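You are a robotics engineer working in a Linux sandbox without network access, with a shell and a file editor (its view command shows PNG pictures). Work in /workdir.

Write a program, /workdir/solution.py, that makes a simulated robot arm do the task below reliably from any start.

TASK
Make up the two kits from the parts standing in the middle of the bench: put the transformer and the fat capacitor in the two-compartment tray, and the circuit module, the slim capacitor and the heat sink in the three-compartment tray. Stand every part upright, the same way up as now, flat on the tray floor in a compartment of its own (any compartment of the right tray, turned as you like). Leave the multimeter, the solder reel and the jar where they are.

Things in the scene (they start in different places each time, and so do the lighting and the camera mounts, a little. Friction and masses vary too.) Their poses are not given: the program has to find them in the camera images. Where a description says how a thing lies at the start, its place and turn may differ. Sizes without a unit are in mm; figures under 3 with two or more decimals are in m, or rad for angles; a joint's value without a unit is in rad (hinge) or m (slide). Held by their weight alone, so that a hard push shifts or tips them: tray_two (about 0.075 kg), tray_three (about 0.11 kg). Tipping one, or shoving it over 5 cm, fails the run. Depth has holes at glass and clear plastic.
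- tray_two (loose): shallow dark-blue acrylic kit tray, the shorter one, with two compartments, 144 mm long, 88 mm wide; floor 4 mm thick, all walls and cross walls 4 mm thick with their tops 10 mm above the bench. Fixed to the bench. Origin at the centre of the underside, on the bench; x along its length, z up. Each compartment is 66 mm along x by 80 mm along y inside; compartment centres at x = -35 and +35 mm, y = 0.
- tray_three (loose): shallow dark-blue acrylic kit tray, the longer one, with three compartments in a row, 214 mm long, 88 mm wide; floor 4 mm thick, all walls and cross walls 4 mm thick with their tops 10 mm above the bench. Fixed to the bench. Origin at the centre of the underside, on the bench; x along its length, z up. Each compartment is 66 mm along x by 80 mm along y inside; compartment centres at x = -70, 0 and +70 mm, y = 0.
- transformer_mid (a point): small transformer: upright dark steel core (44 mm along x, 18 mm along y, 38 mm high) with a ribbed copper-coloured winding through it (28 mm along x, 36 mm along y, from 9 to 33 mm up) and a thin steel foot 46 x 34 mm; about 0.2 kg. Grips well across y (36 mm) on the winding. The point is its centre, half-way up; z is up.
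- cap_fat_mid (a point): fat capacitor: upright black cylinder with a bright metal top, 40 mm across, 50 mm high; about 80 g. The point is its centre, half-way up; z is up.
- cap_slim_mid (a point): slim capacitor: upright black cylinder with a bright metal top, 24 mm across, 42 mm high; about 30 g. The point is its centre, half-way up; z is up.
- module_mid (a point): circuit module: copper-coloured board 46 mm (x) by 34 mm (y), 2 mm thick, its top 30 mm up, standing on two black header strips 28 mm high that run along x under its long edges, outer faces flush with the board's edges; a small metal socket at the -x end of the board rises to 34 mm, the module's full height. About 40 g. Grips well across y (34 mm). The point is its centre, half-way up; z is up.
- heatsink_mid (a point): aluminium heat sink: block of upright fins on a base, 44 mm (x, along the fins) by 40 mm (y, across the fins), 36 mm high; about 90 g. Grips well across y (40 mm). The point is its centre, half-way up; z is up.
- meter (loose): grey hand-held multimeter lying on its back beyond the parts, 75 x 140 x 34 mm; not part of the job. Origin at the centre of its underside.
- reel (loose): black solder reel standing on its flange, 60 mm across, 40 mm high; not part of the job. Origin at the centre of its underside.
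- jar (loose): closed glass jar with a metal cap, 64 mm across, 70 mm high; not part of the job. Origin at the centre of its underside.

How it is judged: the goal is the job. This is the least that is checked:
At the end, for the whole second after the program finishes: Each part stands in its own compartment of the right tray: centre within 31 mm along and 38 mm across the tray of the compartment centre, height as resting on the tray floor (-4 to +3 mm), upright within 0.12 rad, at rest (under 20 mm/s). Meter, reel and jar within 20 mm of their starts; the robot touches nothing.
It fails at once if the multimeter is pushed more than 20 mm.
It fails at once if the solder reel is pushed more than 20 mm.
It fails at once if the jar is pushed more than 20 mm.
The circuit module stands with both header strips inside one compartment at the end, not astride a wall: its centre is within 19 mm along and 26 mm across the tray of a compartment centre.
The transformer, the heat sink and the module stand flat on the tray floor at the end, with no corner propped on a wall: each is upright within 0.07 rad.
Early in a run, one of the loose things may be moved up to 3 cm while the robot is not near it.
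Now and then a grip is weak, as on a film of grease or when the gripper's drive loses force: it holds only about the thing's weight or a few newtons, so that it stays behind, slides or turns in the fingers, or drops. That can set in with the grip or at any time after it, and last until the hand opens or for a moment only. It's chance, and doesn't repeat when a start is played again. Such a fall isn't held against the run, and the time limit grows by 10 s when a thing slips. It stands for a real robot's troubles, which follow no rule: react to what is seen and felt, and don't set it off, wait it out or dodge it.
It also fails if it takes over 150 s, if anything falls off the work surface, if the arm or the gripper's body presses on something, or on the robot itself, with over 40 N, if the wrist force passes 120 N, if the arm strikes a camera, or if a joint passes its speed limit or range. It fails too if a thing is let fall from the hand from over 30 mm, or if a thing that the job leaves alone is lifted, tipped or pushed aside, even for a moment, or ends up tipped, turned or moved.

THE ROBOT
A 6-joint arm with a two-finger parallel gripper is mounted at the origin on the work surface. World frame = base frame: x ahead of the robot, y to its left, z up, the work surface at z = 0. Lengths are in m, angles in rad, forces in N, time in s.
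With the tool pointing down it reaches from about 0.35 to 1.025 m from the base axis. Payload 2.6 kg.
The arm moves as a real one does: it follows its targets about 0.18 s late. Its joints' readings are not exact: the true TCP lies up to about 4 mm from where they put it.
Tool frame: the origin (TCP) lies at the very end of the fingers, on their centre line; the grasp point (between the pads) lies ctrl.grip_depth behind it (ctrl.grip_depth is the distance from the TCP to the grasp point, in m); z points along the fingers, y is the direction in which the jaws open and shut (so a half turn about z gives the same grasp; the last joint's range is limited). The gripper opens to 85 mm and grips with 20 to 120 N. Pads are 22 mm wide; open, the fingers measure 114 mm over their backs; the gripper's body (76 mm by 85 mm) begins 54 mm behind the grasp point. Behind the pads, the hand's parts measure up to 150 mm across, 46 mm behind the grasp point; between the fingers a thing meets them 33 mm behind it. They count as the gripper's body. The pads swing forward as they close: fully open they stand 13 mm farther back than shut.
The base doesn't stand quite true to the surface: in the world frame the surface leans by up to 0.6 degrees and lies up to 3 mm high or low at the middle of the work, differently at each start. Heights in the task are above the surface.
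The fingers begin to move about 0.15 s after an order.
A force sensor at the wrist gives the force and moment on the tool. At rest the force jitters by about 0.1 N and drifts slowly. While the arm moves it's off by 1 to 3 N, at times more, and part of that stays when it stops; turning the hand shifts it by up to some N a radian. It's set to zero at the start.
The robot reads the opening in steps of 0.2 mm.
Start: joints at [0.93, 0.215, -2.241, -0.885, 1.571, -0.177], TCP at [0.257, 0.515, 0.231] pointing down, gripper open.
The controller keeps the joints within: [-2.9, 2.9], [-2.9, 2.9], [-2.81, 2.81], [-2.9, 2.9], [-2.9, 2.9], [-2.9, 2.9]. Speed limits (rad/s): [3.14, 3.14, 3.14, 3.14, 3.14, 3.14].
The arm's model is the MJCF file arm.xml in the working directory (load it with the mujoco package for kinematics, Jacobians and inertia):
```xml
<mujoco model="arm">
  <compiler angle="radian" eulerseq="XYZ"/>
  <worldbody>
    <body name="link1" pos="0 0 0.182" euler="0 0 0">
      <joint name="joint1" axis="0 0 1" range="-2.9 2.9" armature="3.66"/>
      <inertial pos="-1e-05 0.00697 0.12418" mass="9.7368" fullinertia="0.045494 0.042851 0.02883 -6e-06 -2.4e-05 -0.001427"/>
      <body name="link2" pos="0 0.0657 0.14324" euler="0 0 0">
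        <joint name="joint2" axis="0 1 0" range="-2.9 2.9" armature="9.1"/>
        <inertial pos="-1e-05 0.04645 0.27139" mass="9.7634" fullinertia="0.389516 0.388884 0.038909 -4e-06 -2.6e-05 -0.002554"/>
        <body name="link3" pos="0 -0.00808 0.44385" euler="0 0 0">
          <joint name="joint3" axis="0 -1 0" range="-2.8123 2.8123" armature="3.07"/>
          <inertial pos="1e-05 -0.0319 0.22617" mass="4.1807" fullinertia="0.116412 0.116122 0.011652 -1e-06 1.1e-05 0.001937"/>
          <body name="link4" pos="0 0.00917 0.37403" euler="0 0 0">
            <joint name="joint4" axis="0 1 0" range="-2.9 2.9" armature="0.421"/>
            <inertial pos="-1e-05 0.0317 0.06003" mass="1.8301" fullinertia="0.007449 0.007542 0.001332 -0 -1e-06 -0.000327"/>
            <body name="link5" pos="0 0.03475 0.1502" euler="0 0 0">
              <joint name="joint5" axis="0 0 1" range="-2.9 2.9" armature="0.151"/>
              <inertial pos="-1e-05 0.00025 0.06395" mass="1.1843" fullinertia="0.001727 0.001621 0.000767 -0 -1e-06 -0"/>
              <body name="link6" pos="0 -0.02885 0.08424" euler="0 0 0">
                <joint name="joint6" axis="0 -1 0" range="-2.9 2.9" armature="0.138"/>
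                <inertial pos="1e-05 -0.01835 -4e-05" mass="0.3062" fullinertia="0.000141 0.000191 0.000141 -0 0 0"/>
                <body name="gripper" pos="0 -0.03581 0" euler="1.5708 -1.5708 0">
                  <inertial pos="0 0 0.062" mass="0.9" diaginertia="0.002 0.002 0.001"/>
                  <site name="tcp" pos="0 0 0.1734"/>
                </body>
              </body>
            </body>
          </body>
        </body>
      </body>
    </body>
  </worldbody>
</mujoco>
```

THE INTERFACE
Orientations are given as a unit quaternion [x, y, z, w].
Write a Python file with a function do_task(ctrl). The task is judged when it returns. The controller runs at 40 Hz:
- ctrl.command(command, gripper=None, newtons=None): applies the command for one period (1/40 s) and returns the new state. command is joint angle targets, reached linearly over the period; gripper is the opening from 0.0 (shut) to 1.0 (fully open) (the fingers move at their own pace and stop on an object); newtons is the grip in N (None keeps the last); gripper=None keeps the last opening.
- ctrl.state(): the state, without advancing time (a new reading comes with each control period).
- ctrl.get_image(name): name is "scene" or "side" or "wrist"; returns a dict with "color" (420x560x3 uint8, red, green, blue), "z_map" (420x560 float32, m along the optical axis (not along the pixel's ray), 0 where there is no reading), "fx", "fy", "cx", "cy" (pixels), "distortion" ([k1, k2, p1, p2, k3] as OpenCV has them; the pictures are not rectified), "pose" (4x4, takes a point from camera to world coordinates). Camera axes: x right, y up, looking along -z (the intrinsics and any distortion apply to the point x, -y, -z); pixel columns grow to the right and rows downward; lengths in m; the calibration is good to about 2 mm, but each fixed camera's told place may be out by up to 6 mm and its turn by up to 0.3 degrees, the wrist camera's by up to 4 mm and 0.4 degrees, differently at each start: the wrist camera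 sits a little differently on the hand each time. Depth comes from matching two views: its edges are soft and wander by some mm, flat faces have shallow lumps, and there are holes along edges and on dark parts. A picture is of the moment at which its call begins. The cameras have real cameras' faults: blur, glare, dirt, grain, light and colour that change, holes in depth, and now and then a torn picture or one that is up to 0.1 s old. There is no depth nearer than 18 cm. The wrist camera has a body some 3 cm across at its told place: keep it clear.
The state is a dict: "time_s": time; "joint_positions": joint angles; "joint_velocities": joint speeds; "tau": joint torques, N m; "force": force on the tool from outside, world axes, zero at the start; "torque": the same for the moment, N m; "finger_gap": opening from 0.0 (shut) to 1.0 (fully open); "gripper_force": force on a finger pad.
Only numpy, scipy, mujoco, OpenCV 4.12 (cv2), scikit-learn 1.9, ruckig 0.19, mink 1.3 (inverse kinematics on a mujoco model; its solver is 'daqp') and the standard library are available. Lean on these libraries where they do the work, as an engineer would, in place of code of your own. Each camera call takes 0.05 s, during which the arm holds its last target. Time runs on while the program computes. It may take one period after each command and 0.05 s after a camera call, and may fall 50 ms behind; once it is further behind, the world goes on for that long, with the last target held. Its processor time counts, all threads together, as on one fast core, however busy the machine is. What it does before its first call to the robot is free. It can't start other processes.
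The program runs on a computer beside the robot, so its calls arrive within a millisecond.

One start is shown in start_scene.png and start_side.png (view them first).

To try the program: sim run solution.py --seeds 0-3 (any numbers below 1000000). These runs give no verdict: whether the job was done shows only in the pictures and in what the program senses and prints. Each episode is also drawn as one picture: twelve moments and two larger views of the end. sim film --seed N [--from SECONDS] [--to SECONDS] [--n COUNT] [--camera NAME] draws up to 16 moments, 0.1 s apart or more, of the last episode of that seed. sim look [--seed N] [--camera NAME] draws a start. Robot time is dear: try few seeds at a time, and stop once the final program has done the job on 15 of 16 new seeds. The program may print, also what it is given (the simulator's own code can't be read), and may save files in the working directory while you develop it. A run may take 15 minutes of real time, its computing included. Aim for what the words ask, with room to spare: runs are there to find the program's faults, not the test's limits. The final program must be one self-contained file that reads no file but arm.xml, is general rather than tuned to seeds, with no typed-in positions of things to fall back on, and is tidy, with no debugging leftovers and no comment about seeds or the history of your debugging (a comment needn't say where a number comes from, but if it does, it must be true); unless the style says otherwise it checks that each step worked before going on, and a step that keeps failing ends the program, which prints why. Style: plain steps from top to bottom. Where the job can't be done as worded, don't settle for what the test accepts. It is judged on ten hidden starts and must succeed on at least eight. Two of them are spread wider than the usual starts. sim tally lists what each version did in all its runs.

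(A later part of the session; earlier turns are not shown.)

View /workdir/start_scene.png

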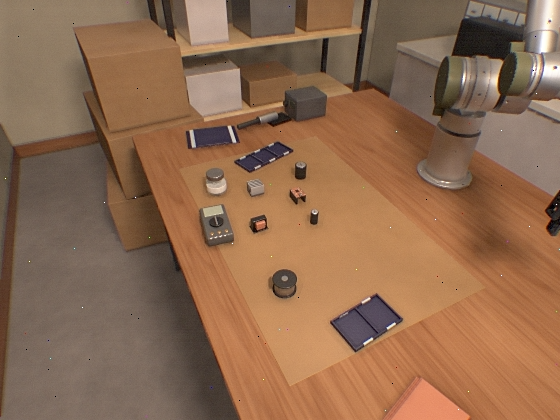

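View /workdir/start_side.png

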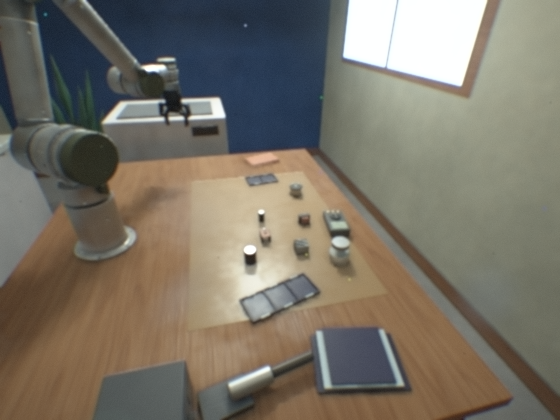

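```bash
cd /workdir; cat > solution.py <<'E'
"""Make up two kits: stand five parts in the compartments of their two trays.

Everything is found in height maps made from the wrist camera's depth.
A hand pose is the array (x, y, z, yaw, pitch); at pitch 0 the fingers point down.
"""
from dataclasses import dataclass

import cv2
import mink
import mujoco
import numpy as np
from ruckig import InputParameter, Ruckig, Trajectory
from scipy.optimize import linear_sum_assignment
from scipy.spatial.transform import Rotation


@dataclass(frozen=True)
class Part:
    name: str
    tray: int            # number of compartments of the tray it belongs in
    length: float        # outline from above, along the part's x
    width: float         # ... and along its y, where it is gripped
    top: float           # height of its main top face
    top_width: float     # width of that face
    copper: float        # share of the outline that is copper-coloured
    round: bool = False


PARTS = [
    Part("transformer", 2, 0.044, 0.036, 0.038, 0.018, 0.3),
    Part("fat capacitor", 2, 0.040, 0.040, 0.050, 0.040, 0.0, round=True),
    Part("circuit module", 3, 0.046, 0.034, 0.030, 0.034, 0.6),
    Part("slim capacitor", 3, 0.024, 0.024, 0.042, 0.024, 0.0, round=True),
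    Part("heat sink", 3, 0.044, 0.040, 0.036, 0.040, 0.0),
]
PITCH, INNER_X, INNER_Y, WALL = 0.070, 0.066, 0.080, 0.004    # tray compartments
FLOOR_TOP, WALL_TOP = 0.004, 0.010

PERIOD = 0.025
STROKE = 0.085           # full opening of the jaws
GRIP_FORCE = 40.0
GRIP_HEIGHT = 0.012      # TCP above the foot of a held part
LOOK_HEIGHT = 0.14       # TCP height for close looks and for travel with an empty hand
TOUCH_FORCE = 5.0
TRIES = 5                # per part
TIME_LIMIT = 145.0

CELL = 0.002             # height maps: cell size, corner and shape (rows run along world x)
MAP_CORNER = np.array([0.20, -0.64])
MAP_SHAPE = (400, 640)
TALL = 0.017             # higher than this is neither bench nor tray


class Failure(Exception):
    """The job cannot go on."""


class Retry(Exception):
    """This try at a part went wrong; the hand is empty and clear of things."""


def turn(angle):
    c, s = np.cos(angle), np.sin(angle)
    return np.array([[c, -s], [s, c]])


def hand_pose(xy, z, yaw, pitch=0.0):
    return np.array([xy[0], xy[1], z, yaw, pitch])


# ---------------------------------------------------------------- the arm

class Arm:
    def __init__(self, ctrl):
        self.ctrl = ctrl
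        self.model = mink.Configuration(mujoco.MjModel.from_xml_path("arm.xml"))
        self.task = mink.FrameTask("tcp", "site", position_cost=1.0, orientation_cost=1.0)
        self.state = ctrl.state()
        self.joints = np.array(self.state["joint_positions"])
        tcp = self.tcp()
        self.pose = hand_pose(tcp[:2, 3], tcp[2, 3], np.arctan2(tcp[1, 0], tcp[0, 0]))

    def tcp(self):
        """The tool frame according to the joint readings."""
        self.model.update(np.array(self.state["joint_positions"]))
        return self.model.get_transform_frame_to_world("tcp", "site").as_matrix()

    def gap(self):
        return self.state["finger_gap"] * STROKE

    def step(self, pose=None, **gripper):
        """Run one control period towards the pose, or holding the last one."""
        if pose is not None:
            rotation = Rotation.from_euler("ZXY", [pose[3], np.pi, pose[4]]).as_matrix()
            self.task.set_target(mink.SE3.from_rotation_and_translation(
                mink.SO3.from_matrix(rotation), pose[:3]))
            self.model.update(self.joints)
            for _ in range(2):
                self.model.integrate_inplace(
                    mink.solve_ik(self.model, [self.task], 1.0, "daqp", damping=1e-5), 1.0)
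            self.joints, self.pose = self.model.q.copy(), np.array(pose)
        self.state = self.ctrl.command(self.joints, **gripper)

    def wait(self, seconds):
        for _ in range(round(seconds / PERIOD)):
            self.step()

    def settle(self, tolerance=0.0015):
        """Wait for the lagging arm to arrive."""
        for _ in range(60):
            self.step()
            if (np.linalg.norm(self.tcp()[:3, 3] - self.pose[:3]) < tolerance
                    and np.abs(self.state["joint_positions"] - self.joints).max() < 5 * tolerance):
                return

    def move(self, goal, speed=0.55, acceleration=1.4, bow=(0.0, 0.0), stop=None):
        """Move in a line, bowed sideways if asked. False if stop() ended the move early."""
        start = self.pose
        length = (np.linalg.norm(goal[:3] - start[:3]) + 2 * np.linalg.norm(bow)
                  + 0.25 * abs(goal[3] - start[3]) + 0.4 * abs(goal[4] - start[4]) + 1e-6)
        limits, timing = InputParameter(1), Trajectory(1)
        limits.target_position = [length]
        limits.max_velocity, limits.max_acceleration = [speed], [acceleration]
        limits.max_jerk = [8 * acceleration]
        Ruckig(1).calculate(limits, timing)
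        for t in np.arange(PERIOD, timing.duration + PERIOD, PERIOD):
            share = timing.at_time(min(t, timing.duration))[0][0] / length
            self.step(path_point(start, goal, bow, share))
            if stop is not None and stop():
                return False
        return True

    def move_to_height(self, z, **how):
        goal = self.pose.copy()
        goal[2] = z
        return self.move(goal, **how)

    def halt(self):
        """Take the target back to where the hand really is."""
        self.step(np.concatenate([self.tcp()[:3, 3], self.pose[3:]]))

    def lower(self, z, speed):
        """Go down to z, but stop on touching something. True if it touched."""
        before = self.state["force"][2]

        def touching():
            return self.state["force"][2] - before > TOUCH_FORCE

        touched = not self.move_to_height(z, speed=speed, acceleration=0.6, stop=touching)
        for _ in range(16):
            if touched or self.tcp()[2, 3] - z < 0.0007:
                break
            self.step()
            touched = touching()
        if touched:
            self.halt()
        return touched

    def set_jaws(self, gap):
        self.step(gripper=min(gap / STROKE, 1.0), newtons=GRIP_FORCE)

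    def wait_for_jaws(self):
        self.wait(0.25)
        for _ in range(20):
            before = self.gap()
            self.wait(0.075)
            if abs(self.gap() - before) < 0.0005:
                return


def path_point(start, goal, bow, share):
    pose = start + share * (goal - start)
    pose[:2] += 4 * share * (1 - share) * np.asarray(bow)
    return pose


def reachable_yaw(xy, yaw, near, symmetry=np.pi):
    """Of the yaws equivalent to this one that the last joint allows, the nearest to `near`."""
    options = yaw + symmetry * np.arange(-8, 9)
    options = options[np.abs(options - np.arctan2(xy[1], xy[0]) + 0.15) < 2.4]
    return options[np.argmin(np.abs(options - near))]


# ---------------------------------------------------------------- seeing

class HeightMap:
    """Height above the bench (NaN where unseen) and colour, as seen from above."""

    def __init__(self):
        self.height = np.full(MAP_SHAPE, np.nan, np.float32)
        self.colour = np.zeros(MAP_SHAPE + (3,), np.uint8)
        self.plane = np.zeros(3)

    def bench_z(self, xy):
        return self.plane @ [xy[0], xy[1], 1.0]

    def absorb(self, view):
        """Take over all that a newer view covers, its small holes included."""
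        seen = np.isfinite(view.height).astype(np.uint8)
        covered = cv2.morphologyEx(seen, cv2.MORPH_CLOSE, np.ones((9, 9), np.uint8))
        covered = cv2.erode(covered, np.ones((5, 5), np.uint8)) > 0
        self.height[covered], self.colour[covered] = view.height[covered], view.colour[covered]
        self.plane = view.plane

    def obstacles(self, without=None):
        """Points (x, y, height) of all that stands on the bench, but for one sighted part."""
        height = np.nan_to_num(self.height)
        height = cv2.medianBlur(height, 3)
        jar = cv2.dilate(np.where(height > 0.062, height, 0), disc(9))    # its glass gives no depth
        height = np.maximum(height, jar)
        cells = np.argwhere(height > 0.007)
        points = np.column_stack([cell_xy(cells), height[tuple(cells.T)]])
        return points if without is None else points[~without.covers(points[:, :2])]

    def erase(self, sighting):
        cells = np.argwhere(self.height > 0.002)
        self.height[tuple(cells[sighting.covers(cell_xy(cells))].T)] = 0.0


def disc(size):
    return cv2.getStructuringElement(cv2.MORPH_ELLIPSE, (size, size))


def cell_xy(cells):
    return MAP_CORNER + (np.asarray(cells) + 0.5) * CELL


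def xy_cell(xy):
    return np.floor((xy - MAP_CORNER) / CELL).astype(int)


def fit_plane(points):
    return np.linalg.lstsq(np.column_stack([points[:, :2], np.ones(len(points))]),
                           points[:, 2], rcond=None)[0]


def make_view(image, shift):
    """Turn a wrist picture into a height map; `shift` corrects the camera's told place."""
    depth = cv2.medianBlur(image["z_map"], 3)
    rows, cols = np.nonzero(depth > 0)
    z = depth[rows, cols]
    rays = np.column_stack([(cols - image["cx"]) / image["fx"],
                            (image["cy"] - rows) / image["fy"], -np.ones(len(z))])
    points = (rays * z[:, None]) @ image["pose"][:3, :3].T + image["pose"][:3, 3]
    points[:, :2] += shift
    cells = xy_cell(points[:, :2])
    keep = np.all((cells >= 0) & (cells < MAP_SHAPE), axis=1) & (np.abs(points[:, 2] - 0.04) < 0.07)
    points, cells, colours = points[keep], cells[keep], image["color"][rows[keep], cols[keep]]

    view = HeightMap()
    if len(points) < 20000:
        return view
    sample = points[::40]
    view.plane[2] = np.percentile(sample[:, 2], 30)
    for above in (0.006, 0.003, 0.002, 0.0015, 0.0015):
        error = sample[:, 2] - sample[:, :2] @ view.plane[:2] - view.plane[2]
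        view.plane = fit_plane(sample[(error < above) & (error > -2 * above)])
    heights = (points[:, 2] - points[:, :2] @ view.plane[:2] - view.plane[2]).astype(np.float32)
    flat = np.ravel_multi_index(cells.T, MAP_SHAPE)
    highest = np.full(view.height.size, -1.0, np.float32)
    np.maximum.at(highest, flat, heights)
    on_top = heights == highest[flat]
    view.height.ravel()[flat[on_top]] = heights[on_top]
    view.colour.reshape(-1, 3)[flat[on_top]] = colours[on_top]
    return view


@dataclass
class Tray:
    count: int
    xy: np.ndarray
    yaw: float

    def local(self, xy):
        return (xy - self.xy) @ turn(self.yaw)

    def compartment(self, index):
        return self.xy + turn(self.yaw) @ [PITCH * (index - (self.count - 1) / 2), 0.0]

    def index_at(self, xy):
        """The compartment that a point lies over, or None."""
        x, y = self.local(xy)
        index = round(x / PITCH + (self.count - 1) / 2)
        return index if 0 <= index < self.count and abs(y) < INNER_Y / 2 + WALL else None


def tray_template(count, yaw):
    """Weights of the cells where bench, floor and wall are expected, as three channels."""
    half = np.array([count * PITCH + WALL, INNER_Y + 2 * WALL]) / 2
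    reach = np.ceil((np.abs(turn(yaw)) @ (half + 0.010)) / CELL).astype(int)
    grid = np.moveaxis(np.mgrid[-reach[0]:reach[0] + 1, -reach[1]:reach[1] + 1], 0, -1) * CELL
    x, y = np.moveaxis(grid @ turn(yaw), -1, 0)
    outside = np.maximum(np.abs(x) - half[0], np.abs(y) - half[1])
    in_compartment = np.minimum(INNER_X / 2 - np.abs((x + count * PITCH / 2) % PITCH - PITCH / 2),
                                INNER_Y / 2 - np.abs(y))
    inside = np.clip(0.5 - outside / CELL, 0, 1)
    floor = inside * np.clip(0.5 + in_compartment / CELL, 0, 1)
    bench = (1 - inside) * (outside < 0.010)
    return np.dstack([bench, 0.5 * floor, 3 * (inside - floor)]).astype(np.float32), reach


def match_tray(height, count, yaws, near=None, radius=None):
    """Best fit of a tray to a height map, and its score (1 for a perfect and complete view)."""
    levels = np.float32([0.0, FLOOR_TOP, WALL_TOP - 0.001])
    agreement = 2 * np.exp(-0.5 * ((height[..., None] - levels) / np.float32(0.0025)) ** 2) - 1
    agreement = np.nan_to_num(agreement)
    best, best_score = None, -np.inf
    for yaw in yaws:
        template, reach = tray_template(count, yaw)
        low, high = np.zeros(2, int), np.array(MAP_SHAPE)
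        if near is not None:
            span = reach + round(radius / CELL)
            low, high = np.maximum(xy_cell(near) - span, 0), xy_cell(near) + span + 1
        scores = cv2.matchTemplate(agreement[low[0]:high[0], low[1]:high[1]], template, cv2.TM_CCORR)
        if scores.max() / template.sum() > best_score:
            best_score = scores.max() / template.sum()
            best = Tray(count, cell_xy(low + reach + np.unravel_index(scores.argmax(), scores.shape)), yaw)
    return best, best_score


def refit_tray(height, tray):
    """Fit a tray again near where it was; parts standing in it count neither way."""
    height = np.where(height > TALL, np.float32(np.nan), height)
    tray, _ = match_tray(height, tray.count, tray.yaw + np.radians(np.arange(-15, 16, 3)), tray.xy, 0.040)
    return match_tray(height, tray.count, tray.yaw + np.radians(np.arange(-2, 2.1, 0.5)), tray.xy, 0.006)


def find_trays(bench):
    """Find the long tray first and blank it out, since the short one also fits part of it."""
    height, trays = bench.height.copy(), {}
    for count in (3, 2):
        rough, _ = match_tray(height, count, np.radians(np.arange(-90, 90, 6)))
        tray, score = refit_tray(height, rough)
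        print("tray", count, tray, score)  # DEV
        if score > 0.35:
            trays[count] = tray
            cells = np.argwhere(np.isfinite(height))
            on_tray = np.all(np.abs(tray.local(cell_xy(cells))) < [count * PITCH / 2, INNER_Y / 2], axis=1)
            height[tuple(cells[on_tray].T)] = np.nan
    return trays


@dataclass
class Sighting:
    """A tall thing in a height map, measured as though it were the given part."""
    part: Part
    xy: np.ndarray
    yaw: float
    top: float           # height of its top face above the bench
    tilt: float          # slope of that face
    misfit: float        # how unlike the part it is, in standard deviations

    def covers(self, xy):
        offset = (xy - self.xy) @ turn(self.yaw)
        if self.part.round:
            return np.linalg.norm(offset, axis=1) < self.part.width / 2 + 0.007
        return np.all(np.abs(offset) < np.array([self.part.length, self.part.width]) / 2 + 0.007, axis=1)


def tall_things(view):
    """The cells of each separate thing that is roughly the size of a part."""
    tall = cv2.morphologyEx((view.height > TALL).astype(np.uint8), cv2.MORPH_CLOSE, np.ones((3, 3), np.uint8))
    tall = cv2.morphologyEx(tall, cv2.MORPH_OPEN, np.ones((2, 2), np.uint8))
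    count, labels, stats, _ = cv2.connectedComponentsWithStats(tall)
    return [np.argwhere((labels == k) & (view.height > TALL))
            for k in range(1, count) if 50 < stats[k, cv2.CC_STAT_AREA] < 1000]


def outline(xy):
    """Centre, yaw and size of the tightest rectangle round some cells, long side first."""
    yaws = np.radians(np.arange(0, 90, 1.0))
    along = xy @ np.array([np.cos(yaws), np.sin(yaws)])
    across = xy @ np.array([-np.sin(yaws), np.cos(yaws)])
    low, high = np.percentile([along, across], [2, 98], axis=1)
    k = np.argmin((high - low).sum(axis=0))
    centre, size = turn(yaws[k]) @ (low + high)[:, k] / 2, (high - low)[:, k]
    return (centre, yaws[k], size) if size[0] >= size[1] else (centre, yaws[k] - np.pi / 2, size[::-1])


def stripes_run_along(view, xy, yaw):
    """Whether the light and dark stripes round a point run along the yaw rather than across it."""
    row, col = xy_cell(xy)
    patch = cv2.getRectSubPix(view.colour[..., 1].copy(), (41, 41), (float(col), float(row)))
    spin = cv2.getRotationMatrix2D((20, 20), -np.degrees(yaw), 1.0)
    patch = cv2.warpAffine(patch, spin, (41, 41))[13:28, 13:28].astype(float)
    return np.abs(np.diff(patch.mean(axis=0))).sum() > np.abs(np.diff(patch.mean(axis=1))).sum()


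def measure(view, cells, part, trays):
    xy, heights = cell_xy(cells), view.height[tuple(cells.T)]
    top = np.percentile(heights, 75)
    on_top = heights > top - 0.003
    top = np.median(heights[on_top])
    _, _, size = outline(xy)
    centre, yaw, top_size = outline(xy[on_top])
    if part.name == "heat sink" and not stripes_run_along(view, centre, yaw):
        yaw += np.pi / 2
    red, green, blue = view.colour[tuple(cells.T)].astype(float).T
    copper = np.mean((red > 1.2 * green) & (red > 1.3 * blue) & (red > 60))
    floor = FLOOR_TOP if any(t.index_at(centre) is not None for t in trays.values()) else 0.0
    errors = [(top - floor - part.top) / 0.002, (size[0] - part.length) / 0.004, (size[1] - part.width) / 0.004,
              (top_size[1] - part.top_width) / 0.005, (copper - part.copper) / 0.25]
    face = np.abs(heights - top) < 0.003
    tilt = np.linalg.norm(fit_plane(np.column_stack([xy, heights])[face])[:2])
    s = Sighting(part, centre, yaw, top, tilt, np.linalg.norm(errors)); s.errors = np.round(errors, 1)  # DEV
    return s


def find_parts(view, trays):
    """Match the parts to the tall things in a view, one each; those that fit nothing are left out."""
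    table = [[measure(view, cells, part, trays) for part in PARTS] for cells in tall_things(view)]
    if not table:
        return {}
    things, parts = linear_sum_assignment([[min(s.misfit, 4.5) for s in row] for row in table])
    matched = [table[i][j] for i, j in zip(things, parts)]
    for s in matched: print("   ", s.part.name, s.xy.round(4), round(s.yaw, 2), round(s.top, 4), round(s.tilt, 3), round(s.misfit, 1), s.errors)  # DEV
    return {s.part: s for s in matched if s.misfit < 4.5}


# ---------------------------------------------------------------- planning

def hand_boxes(gap):
    """The hand as boxes: half size along tool x, half size along tool y, bottom above the TCP."""
    return [(0.014, gap / 2 + 0.015, 0.0), (0.014, gap / 2 + 0.024, 0.025),
            (0.020, gap / 2 + 0.033, 0.038), (0.043, 0.075, 0.065)]


def box_distances(points, xy, yaw, box):
    offset = np.abs((points[:, :2] - xy) @ turn(yaw)) - box[:2]
    return np.linalg.norm(np.maximum(offset, 0), axis=1) + np.minimum(offset.max(axis=1), 0)


def clearance(points, xy, z, yaw, gap):
    """Sideways room between the hand, with its TCP z above the bench, and the obstacles."""
    points = points[np.linalg.norm(points[:, :2] - xy, axis=1) < 0.12]
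    return min(box_distances(points[points[:, 2] > z + box[2]], xy, yaw, box).min(initial=0.03)
               for box in hand_boxes(gap))


@dataclass
class Grasp:
    yaw: float
    width: float         # of the part between the jaws
    opening: float       # of the jaws on the way down
    room: float


def plan_grasp(bench, sighting, near_yaw):
    """Choose the turn and opening of the jaws that leave most room, turning the hand little."""
    part, points = sighting.part, bench.obstacles(without=sighting)
    if part.round:
        options = [(near_yaw + a, part.width, 0.0) for a in np.radians(np.arange(-90, 90, 15))]
    else:
        options = [(sighting.yaw, part.width, 0.0)]
        if part.name != "circuit module":    # its ends are open
            options.append((sighting.yaw + np.pi / 2, part.length, 0.020))
    best, best_score = None, -np.inf
    for yaw, width, penalty in options:
        yaw = reachable_yaw(sighting.xy, yaw, near_yaw)
        spare = clearance(points, sighting.xy, GRIP_HEIGHT, yaw, width)
        play = np.clip(spare / 2, 0.004, 0.011)
        score = min(spare, 0.024) - penalty - 0.001 * abs(yaw - near_yaw)
        if score > best_score:
            best, best_score = Grasp(yaw, width, width + 2 * play, spare - play), score
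    return best


def plan_route(points, start, goal, part, width):
    """The lowest of a few bowed paths that clears everything: (lift of the part's foot, bow).

    A part that slips from a low path falls only a little way and lands on its feet."""
    across = turn(np.pi / 2) @ (goal[:2] - start[:2])
    across /= np.linalg.norm(across) + 1e-9
    points = points[points[:, 2] > TALL][::3]
    boxes = hand_boxes(width) + [(part.length / 2, width / 2, -GRIP_HEIGHT)]
    shares = np.linspace(0, 1, 3 + int(np.linalg.norm(goal[:2] - start[:2]) / 0.025))
    routes = []
    for side in (0.0, 0.04, -0.04, 0.08, -0.08, 0.13, -0.13):
        highest = WALL_TOP
        for share in shares:
            pose = path_point(start, goal, side * across, share)
            if not 0.36 < np.linalg.norm(pose[:2]) < 0.95 and side != 0.0:
                highest = np.inf
            close = points[np.abs(points[:, :2] - pose[:2]).max(axis=1) < 0.11]
            to_end = min(np.linalg.norm(pose[:2] - start[:2]), np.linalg.norm(pose[:2] - goal[:2]))
            margin = min(0.005 + 0.25 * to_end, 0.025)
            for box in boxes:
                under = close[box_distances(close, pose[:2], pose[3], box) < margin, 2]
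                highest = max(highest, under.max(initial=0.0) - box[2] - GRIP_HEIGHT)
        routes.append((highest + 0.1 * abs(side), highest + 0.018, side))
    _, lift, side = min(routes)
    return lift, side * across


@dataclass
class Placing:
    index: int
    pose: np.ndarray     # of the hand; z is filled in when it gets there
    lift: float
    bow: np.ndarray
    cost: float


def plan_placing(bench, sighting, grasp, tray):
    """Choose a free compartment, the hand's turn over it and the route there."""
    part, points = sighting.part, bench.obstacles(without=sighting)
    tall = points[points[:, 2] > TALL]
    start = hand_pose(sighting.xy, 0.0, grasp.yaw)
    options = []
    for index in range(tray.count):
        xy = tray.compartment(index)
        inside = box_distances(tall, xy, tray.yaw, (INNER_X / 2, INNER_Y / 2)) < -0.004
        if inside.sum() > 15:
            continue
        for quarter in (0, 1):
            yaw = reachable_yaw(xy, tray.yaw + quarter * np.pi / 2, grasp.yaw)
            room = clearance(tall, xy, FLOOR_TOP + GRIP_HEIGHT, yaw, grasp.width + 0.012)
            if room > 0.002:
                goal = hand_pose(xy, 0.0, yaw)
                lift, bow = plan_route(points, start, goal, part, grasp.width)
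                cost = (lift + 0.1 * np.linalg.norm(bow) + 4 * max(0.012 - room, 0.0)
                        + 0.003 * abs(yaw - grasp.yaw) + 0.01 * quarter)
                options.append(Placing(index, goal, lift, bow, cost))
    return min(options, key=lambda placing: placing.cost, default=None)


def is_seated(sighting, tray):
    """Whether a part stands flat on the floor of a compartment, clear of its walls."""
    part, index = sighting.part, tray.index_at(sighting.xy)
    if index is None:
        return False
    half = np.array([part.length, part.width]) / 2
    if not part.round:
        half = np.abs(turn(sighting.yaw - tray.yaw)) @ half
    offset = np.abs((sighting.xy - tray.compartment(index)) @ turn(tray.yaw))
    print("    seated?", part.name, offset.round(4), round(sighting.yaw - tray.yaw, 2))  # DEV
    return (np.all(offset + half < np.array([INNER_X, INNER_Y]) / 2 + 0.001)
            and abs(sighting.top - FLOOR_TOP - part.top) < 0.003 and sighting.tilt < 0.09)


# ---------------------------------------------------------------- the steps

class Job:
    def __init__(self, ctrl):
        self.arm = Arm(ctrl)
        self.bench = HeightMap()
        self.trays = {}
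        self.sightings = {}
        self.camera_shift = np.zeros(2)    # true less told place of the camera, in the hand's plan view
        self.last_tray_seen = None

    def look(self):
        self.arm.settle(0.002)
        self.arm.wait(0.15)
        for _ in range(3):
            view = make_view(self.arm.ctrl.get_image("wrist"), turn(self.arm.pose[3]) @ self.camera_shift)
            if np.isfinite(view.height).any():
                self.bench.absorb(view)
                return view
        raise Failure("the wrist camera gives no depth")

    def hover(self, xy, yaw, z=LOOK_HEIGHT):
        if self.arm.pose[2] < LOOK_HEIGHT - 0.02:
            self.arm.move_to_height(LOOK_HEIGHT, speed=0.3)
        self.arm.move(hand_pose(xy, z, yaw))

    def survey(self):
        """Sweep the bench from high up and find the trays and the parts."""
        self.hover(self.arm.pose[:2], self.arm.pose[3], max(self.arm.pose[2], LOOK_HEIGHT))
        self.arm.set_jaws(STROKE)
        for y in np.sign(self.arm.pose[1] + 1e-6) * np.array([0.39, 0.13, -0.13, -0.39]):
            self.arm.move(hand_pose((0.60, y - 0.05), 0.36, np.pi / 2, 0.2))
            self.look()
        if len(self.trays) < 2:
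            self.trays = find_trays(self.bench)
        self.sightings = find_parts(self.bench, self.trays)

    def missing(self):
        return ([f"{count}-compartment tray" for count in (2, 3) if count not in self.trays]
                + [part.name for part in PARTS if part not in self.sightings])

    def find_everything(self):
        for _ in range(2):
            self.survey()
            if not self.missing():
                return
        raise Failure("cannot find, or not standing upright: " + ", ".join(self.missing()))

    def look_at_part(self, part, yaw):
        """Measure a part from straight above, following it if it is not where it was."""
        for _ in range(3):
            xy = self.sightings[part].xy
            self.hover(xy, reachable_yaw(xy, yaw, yaw))
            sighting = find_parts(self.look(), self.trays).get(part)
            if sighting is None:
                self.find_everything()
                continue
            self.sightings[part] = sighting
            if np.linalg.norm(sighting.xy - xy) < 0.02:
                return sighting
        raise Failure(f"cannot get a good look at the {part.name}")

    def look_at_tray(self, count):
        """Measure a tray, and the parts in it, with its length across the picture."""
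        for _ in range(3):
            tray = self.trays[count]
            yaw = reachable_yaw(tray.xy, tray.yaw + np.pi / 2, self.arm.pose[3])
            self.hover(tray.xy - turn(yaw) @ [0.015, 0.0], yaw)
            view = self.look()
            fitted, score = refit_tray(view.height, tray)
            print("  tray", fitted, round(score, 2), "moved", (fitted.xy - tray.xy).round(4))  # DEV
            if score > 0.3:
                self.trays[count], self.last_tray_seen = fitted, count
                found = find_parts(view, self.trays)
                self.sightings.update(found)
                return found
        raise Failure(f"cannot get a good look at the {count}-compartment tray")

    def calibrate_camera(self, part):
        """Seen with the hand turned opposite ways, a part seems to move by twice the camera's offset."""
        xy = self.sightings[part].xy
        yaws = np.arctan2(xy[1], xy[0]) + np.array([np.pi / 2, -np.pi / 2])
        for _ in range(2):
            first, second = [self.look_at_part(part, yaw).xy for yaw in yaws]
            shift = (second - first) @ turn(yaws[0]) / 2
            print("shift", shift)  # DEV
            if np.linalg.norm(shift) < 0.009:
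                self.camera_shift = shift
                return
        raise Failure("the wrist camera's views of one part do not agree")

    def choose_part(self, waiting):
        """The part with most room round it, the lowest route and the shortest way for the hand."""
        def cost(part):
            sighting = self.sightings[part]
            grasp = plan_grasp(self.bench, sighting, self.arm.pose[3])
            tray = self.trays[part.tray]
            lift, _ = plan_route(self.bench.obstacles(without=sighting), hand_pose(sighting.xy, 0.0, grasp.yaw),
                                 hand_pose(tray.xy, 0.0, grasp.yaw), part, grasp.width)
            return (10 * max(0.010 - grasp.room, 0.0) + 0.5 * lift + 0.02 * (part.tray != self.last_tray_seen)
                    + 0.02 * np.linalg.norm(sighting.xy - tray.xy))
        return min(waiting, key=cost)

    def let_go(self, width):
        self.arm.set_jaws(width + 0.012)
        self.arm.wait_for_jaws()
        self.arm.move_to_height(self.arm.pose[2] + 0.05, speed=0.15, acceleration=0.8)

    def pick(self, sighting, grasp):
        """Close the jaws on the part. Returns the height of the TCP above the part's foot."""
        arm, bench_z = self.arm, self.bench.bench_z(sighting.xy)
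        foot = bench_z + (FLOOR_TOP if sighting.top > sighting.part.top + FLOOR_TOP / 2 else 0.0)
        arm.set_jaws(grasp.opening)
        if abs(grasp.yaw - arm.pose[3]) > 0.3:
            self.hover(sighting.xy, grasp.yaw)
        arm.move(hand_pose(sighting.xy, bench_z + 0.075, grasp.yaw), speed=0.3)
        arm.settle()
        if arm.lower(foot + GRIP_HEIGHT, speed=0.08):
            raise Retry("the fingers met something on the way down")
        arm.set_jaws(0.0)
        arm.wait_for_jaws()
        print("  gripped", arm.state["time_s"], arm.gap(), arm.state["gripper_force"])  # DEV
        if abs(arm.gap() - grasp.width) > 0.005:
            self.let_go(max(arm.gap(), grasp.width))
            raise Retry("the jaws did not close to the part's width")
        self.bench.erase(sighting)
        return arm.tcp()[2, 3] - foot

    def carry_and_place(self, part, grasp, placing, hold_height, tray_bench_z):
        arm, held_gap = self.arm, self.arm.gap()

        def lost():
            return arm.gap() < held_gap - 0.006

        goal = placing.pose.copy()
        goal[2] = tray_bench_z + hold_height + placing.lift
        arm.move_to_height(self.bench.bench_z(arm.pose[:2]) + hold_height + placing.lift,
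                           speed=0.12, acceleration=0.6, stop=lost)
        arm.settle(0.003)
        if not lost():
            arm.move(goal, speed=0.25, acceleration=0.6, bow=placing.bow, stop=lost)
            dropped_at = arm.tcp()[:2, 3]
            arm.settle()
        if lost():
            self.sightings[part].xy = arm.tcp()[:2, 3]
            self.let_go(grasp.width)
            raise Retry("it slipped out of the fingers")
        rest = tray_bench_z + FLOOR_TOP + hold_height
        touched = arm.lower(rest + 0.020, speed=0.06) or arm.lower(rest - 0.002, speed=0.02)
        print("  placed", arm.state["time_s"], touched, arm.tcp()[2, 3] - rest, arm.gap(), arm.state["gripper_force"])  # DEV
        self.sightings[part].xy = goal[:2]
        self.let_go(grasp.width)

    def put_in_tray(self, part):
        """One try at a part: look at the tray, look at the part, pick, place and check."""
        if self.last_tray_seen != part.tray:
            self.look_at_tray(part.tray)
        tray, self.last_tray_seen = self.trays[part.tray], None
        tray_plane = self.bench.plane

        grasp = plan_grasp(self.bench, self.sightings[part], self.arm.pose[3])
        sighting = self.look_at_part(part, grasp.yaw)
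        grasp = plan_grasp(self.bench, sighting, self.arm.pose[3])
        if grasp.room < 0.0:
            raise Retry("no room for the fingers")
        placing = plan_placing(self.bench, sighting, grasp, tray)
        print("  ", self.arm.state["time_s"], grasp, placing)  # DEV
        if placing is None:
            raise Retry("no compartment is free and within reach of the fingers")

        hold_height = self.pick(sighting, grasp)
        self.carry_and_place(part, grasp, placing, hold_height, tray_plane @ [*placing.pose[:2], 1.0])
        return self.look_at_tray(part.tray)


def make_up_kits(job):
    job.find_everything()
    job.calibrate_camera(PARTS[1])

    tries = {part: 0 for part in PARTS}
    waiting = list(PARTS)
    while waiting:
        part = job.choose_part(waiting)
        tries[part] += 1
        if tries[part] > TRIES:
            raise Failure(f"the {part.name} is not in its tray after {TRIES} tries")
        try:
            found = job.put_in_tray(part)
        except Retry as reason:
            print(f"{part.name}: {reason}")
            continue
        for other in PARTS:
            if other.tray == part.tray:
                seated = other in found and is_seated(found[other], job.trays[part.tray])
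                if seated and other in waiting:
                    waiting.remove(other)
                    print(f"{other.name}: in its tray")
                elif not seated and other not in waiting:
                    waiting.append(other)


def do_task(ctrl):
    try:
        make_up_kits(Job(ctrl))
        print("Both kits are made up.")
    except Failure as reason:
        print(f"Stopped: {reason}")
E
cat > wrap.txt <<'E'

_do = do_task
class _Rec:
    def __init__(s, c): s.c=c; s.log=[]; s.ims=[]; s.grip_depth=c.grip_depth
    def state(s): return s.c.state()
    def command(s, q, **k):
        st=s.c.command(q, **k); s.log.append((np.array(q),k,st)); return st
    def get_image(s, n):
        im=s.c.get_image(n); s.ims.append((s.log[-1][2]['time_s'] if s.log else 0,n,im)); return im
def do_task(ctrl):
    import pickle, hashlib, traceback
    np.set_printoptions(precision=4,suppress=True,legacy='1.25')
    r=_Rec(ctrl)
    try: _do(r)
    except Exception: print(traceback.format_exc())
    finally:
        name='data/r%s.pkl'%hashlib.md5(r.ims[0][2]['color'].tobytes()).hexdigest()[:6]
        pickle.dump((r.log,r.ims),open(name,'wb')); print(name)
E
cat solution.py wrap.txt > dev.py; sim run dev.py --seeds 2
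```

```text
seed 2: ran (96.65 s, 3.48 s of it while the program computed)
  peaks (forces smoothed over 0.04 s; joint_speed as a share of its limit): {'wrist_N': 10.41, 'joint_speed': 0.7}
  printed:
    tray 3 Tray(count=3, xy=array([ 0.451, -0.253]), yaw=-0.27052603405912107) 0.7408674
    tray 2 Tray(count=2, xy=array([0.489, 0.207]), yaw=-0.26179938779914946) 0.7672944
        fat capacitor [0.4159 0.12  ] 1.47 0.0498 0.014 2.9 [-0.1 -0.9 -2.  -1.9  0. ]
        slim capacitor [0.4529 0.0733] -1.26 0.042 0.02 1.5 [-0.  -0.6 -1.  -1.   0. ]
        transformer [ 0.5768 -0.0679] 1.27 0.0377 0.026 1.2 [-0.2 -1.1 -0.1  0.1  0.3]
        circuit module [0.6753 0.0468] -0.07 0.0299 0.016 1.2 [-0.  -0.2 -0.5 -0.7  0.9]
        heat sink [0.7004 0.1101] 3.05 0.029 0.044 3.6 [-3.5 -0.4 -0.1  0.   0. ]
        fat capacitor [0.4159 0.1199] -1.57 0.0501 0.012 1.8 [ 0.  -1.  -1.  -1.2  0. ]
        slim capacitor [0.4529 0.0724] 0.98 0.0421 0.041 2.2 [ 0.1 -1.1 -1.4 -1.3  0. ]
        transformer [0.657 0.049] -1.57 0.0295 0.116 9.5 [-4.3 -4.2 -6.9 -2.   1.7]
        fat capacitor [0.4127 0.1236] -0.54 0.0501 0.009 1.7 [ 0.1 -0.7 -0.8 -1.3  0. ]
        slim capacitor [0.452  0.0759] -0.79 0.0421 0.01 1.5 [ 0.1 -0.4 -1.1 -0.9  0. ]
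    shift [0.0022 0.001 ]
      tray Tray(count=2, xy=array([0.489, 0.209]), yaw=-0.2530727415391778) 0.78 moved [0.    0.002]
        transformer [0.4177 0.1368] -0.24 0.0498 0.096 9.7 [ 5.9 -2.9 -6.7 -1.9 -1.2]
        slim capacitor [0.4559 0.076 ] 0.0 0.0421 0.019 1.8 [ 0.   1.1 -0.9 -1.2  0. ]
        transformer [ 0.5766 -0.0659] 1.26 0.0375 0.003 0.8 [-0.2 -0.7 -0.1  0.2  0.3]
        circuit module [0.678 0.05 ] 0.0 0.0298 0.024 2.2 [-0.1 -1.   1.6 -0.  -1.1]
        fat capacitor [ 0.6922 -0.1883] 1.03 0.0395 0.189 12.1 [-5.3 -3.3 -7.5 -7.2  0. ]
       16.4167 Grasp(yaw=-1.8849555921538759, width=0.036, opening=0.057999999999999996, room=0.019) Placing(index=1, pose=array([ 0.5229,  0.2002,  0.    , -0.2531,  0.    ]), lift=0.027999999999999997, bow=array([-0., -0.]), cost=0.03289564855184409)
      gripped 19.3333 0.03506996487119438 43.605857491493225
      placed 25.1833 True 0.00023375675414101169 0.03506996487119438 44.158819913864136
      tray Tray(count=2, xy=array([0.489, 0.207]), yaw=-0.26179938779914946) 0.7 moved [ 0.    -0.002]
        fat capacitor [0.4224 0.1168] 1.06 0.0501 0.021 7.4 [ 0.   0.1 -5.8 -4.6  0. ]
        transformer [0.5246 0.1984] -0.24 0.0416 0.003 1.2 [-0.2 -1.1  0.3  0.2 -0.2]
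        circuit module [0.654 0.049] -1.57 0.0297 0.024 9.1 [-0.2 -2.4 -6.7 -5.6  1.1]
        seated? transformer [0.0016 0.0009] 0.02
    transformer: in its tray
        fat capacitor [0.414 0.121] -0.79 0.0501 0.017 2.1 [ 0.  -0.8 -1.3 -1.5  0. ]
        transformer [0.5257 0.1978] -0.24 0.0415 0.012 0.9 [-0.2  0.9 -0.1  0.2  0.1]
        circuit module [0.677 0.099] -1.57 0.0337 0.553 11.2 [ 1.9 -7.9 -5.  -5.3 -2.4]
       30.2083 Grasp(yaw=2.103121748653167, width=0.04, opening=0.062, room=0.019) Placing(index=0, pose=array([ 0.4552,  0.2161,  0.    , -0.2618,  0.    ]), lift=0.027999999999999997, bow=array([-0.,  0.]), cost=0.035094763409356945)
      gripped 32.9083 0.03893975409836065 41.592870354652405
      placed 39.1833 False -0.0013313342353679647 0.03918161592505855 28.971836864948273
      tray Tray(count=2, xy=array([0.489, 0.209]), yaw=-0.26179938779914946) 0.61 moved [0.    0.002]
        fat capacitor [0.4556 0.2168] 0.12 0.054 0.012 1.8 [ 0.   0.8 -1.3 -1.1  0. ]
        transformer [0.5252 0.1995] -0.26 0.0416 0.006 1.1 [-0.2 -1.   0.4  0.2  0.1]
        seated? transformer [0.0024 0.0002] 0.0
        seated? fat capacitor [0.0007 0.0011] 0.38
    fat capacitor: in its tray
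      tray Tray(count=3, xy=array([ 0.451, -0.251]), yaw=-0.2792526803190927) 0.77 moved [0.    0.002]
        slim capacitor [0.4538 0.0746] -0.47 0.0421 0.012 1.4 [ 0.   0.1 -1.1 -0.9  0. ]
       46.0417 Grasp(yaw=-1.8413223608540177, width=0.024, opening=0.046, room=0.019) Placing(index=0, pose=array([ 0.3837, -0.2317,  0.    , -0.2793,  0.    ]), lift=0.027999999999999997, bow=array([ 0., -0.]), cost=0.03268620904160477)
      gripped 48.8417 0.022735011709601877 40.78426659107208
    slim capacitor: it slipped out of the fingers
      tray Tray(count=3, xy=array([ 0.451, -0.251]), yaw=-0.2792526803190927) 0.76 moved [0. 0.]
        slim capacitor [0.4501 0.0565] 0.24 0.042 0.033 1.6 [-0.   0.8 -1.  -0.8  0. ]
        slim capacitor [0.4501 0.0565] 0.24 0.042 0.016 1.1 [ 0.   0.2 -0.7 -0.8  0. ]
       56.0417 Grasp(yaw=-1.8500490071139892, width=0.024, opening=0.046, room=0.019) Placing(index=0, pose=array([ 0.3837, -0.2317,  0.    , -0.2793,  0.    ]), lift=0.027999999999999997, bow=array([ 0., -0.]), cost=0.032712388980384685)
      gripped 58.7167 0.022735011709601877 40.917956829071045
      placed 64.7417 True -0.00065493939506279 0.022735011709601877 41.39314949512482
      tray Tray(count=3, xy=array([ 0.449, -0.253]), yaw=-0.2792526803190927) 0.75 moved [-0.002 -0.002]
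        slim capacitor [ 0.3846 -0.2311] -1.38 0.0461 0.024 1.4 [ 0.1  0.1 -0.9 -1.   0. ]
        seated? slim capacitor [0.0021 0.0033] -1.1
    slim capacitor: in its tray
        circuit module [0.6748 0.0505] -0.14 0.0299 0.003 0.7 [-0.   0.1 -0.4 -0.3  0.5]
        heat sink [0.6986 0.1153] -0.12 0.0358 0.003 0.5 [-0.1 -0.1 -0.4 -0.3  0. ]
        transformer [0.7755 0.059 ] 1.5 0.0337 0.088 22.7 [-2.1 22.2 -4.5 -0.1 -1.2]
       70.55 Grasp(yaw=-0.13962634015954634, width=0.034, opening=0.047225815874128746, room=0.006612907937064372) Placing(index=1, pose=array([ 0.449 , -0.253 ,  0.    , -0.2793,  0.    ]), lift=0.027999999999999997, bow=array([ 0., -0.]), cost=0.028418879020478637)
      gripped 73.2833 0.032893208430913354 43.58050033450127
      placed 77.9583 True 0.0002550279316066266 0.032893208430913354 44.17710095643997
      tray Tray(count=3, xy=array([ 0.451, -0.251]), yaw=-0.2792526803190927) 0.68 moved [0.002 0.002]
        slim capacitor [ 0.385 -0.231] 0.0 0.0461 0.005 1.5 [ 0.   0.9 -0.8 -0.8  0. ]
        circuit module [ 0.4518 -0.2525] -0.28 0.034 0.012 1.0 [-0.  -0.4  0.3 -0.4 -0.8]
        seated? circuit module [0.0012 0.0012] 0.0
    circuit module: in its tray
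        seated? slim capacitor [0.001 0.001] 0.28
        heat sink [0.6978 0.1149] -0.14 0.0359 0.01 0.4 [-0.  -0.2 -0.2 -0.2  0. ]
        transformer [0.7293 0.2192] 0.47 0.0696 0.009 17.8 [15.8  2.8  3.7  6.5 -1.2]
       83.8417 Grasp(yaw=-0.13962634015954634, width=0.04, opening=0.05825113186332977, room=0.009125565931664886) Placing(index=2, pose=array([ 0.5183, -0.2703,  0.    , -0.2793,  0.    ]), lift=0.027999999999999997, bow=array([ 0., -0.]), cost=0.028418879020478637)
      gripped 86.575 0.03893975409836065 43.37980091571808
      placed 91.675 True 0.0006950681168721162 0.03893975409836065 43.93742859363556
      tray Tray(count=3, xy=array([ 0.451, -0.251]), yaw=-0.2792526803190927) 0.6 moved [0. 0.]
        slim capacitor [ 0.3842 -0.231 ] 0.0 0.0461 0.027 2.2 [ 0.   1.9 -0.9 -0.8  0. ]
        circuit module [ 0.4516 -0.2524] -0.26 0.034 0.019 0.9 [-0.  -0.3  0.4 -0.4 -0.6]
        heat sink [ 0.5208 -0.27  ] -0.26 0.0392 0.012 0.8 [-0.4  0.1  0.7 -0.2  0. ]
        seated? circuit module [0.001  0.0012] 0.02
        seated? slim capacitor [0.0003 0.0008] 0.28
        seated? heat sink [0.0023 0.001 ] 0.02
    heat sink: in its tray
    Both kits are made up.
    data/rd6e171.pkl
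seed 2 drawn, picture: /workdir/pics/film_6_2.png
1 run
```

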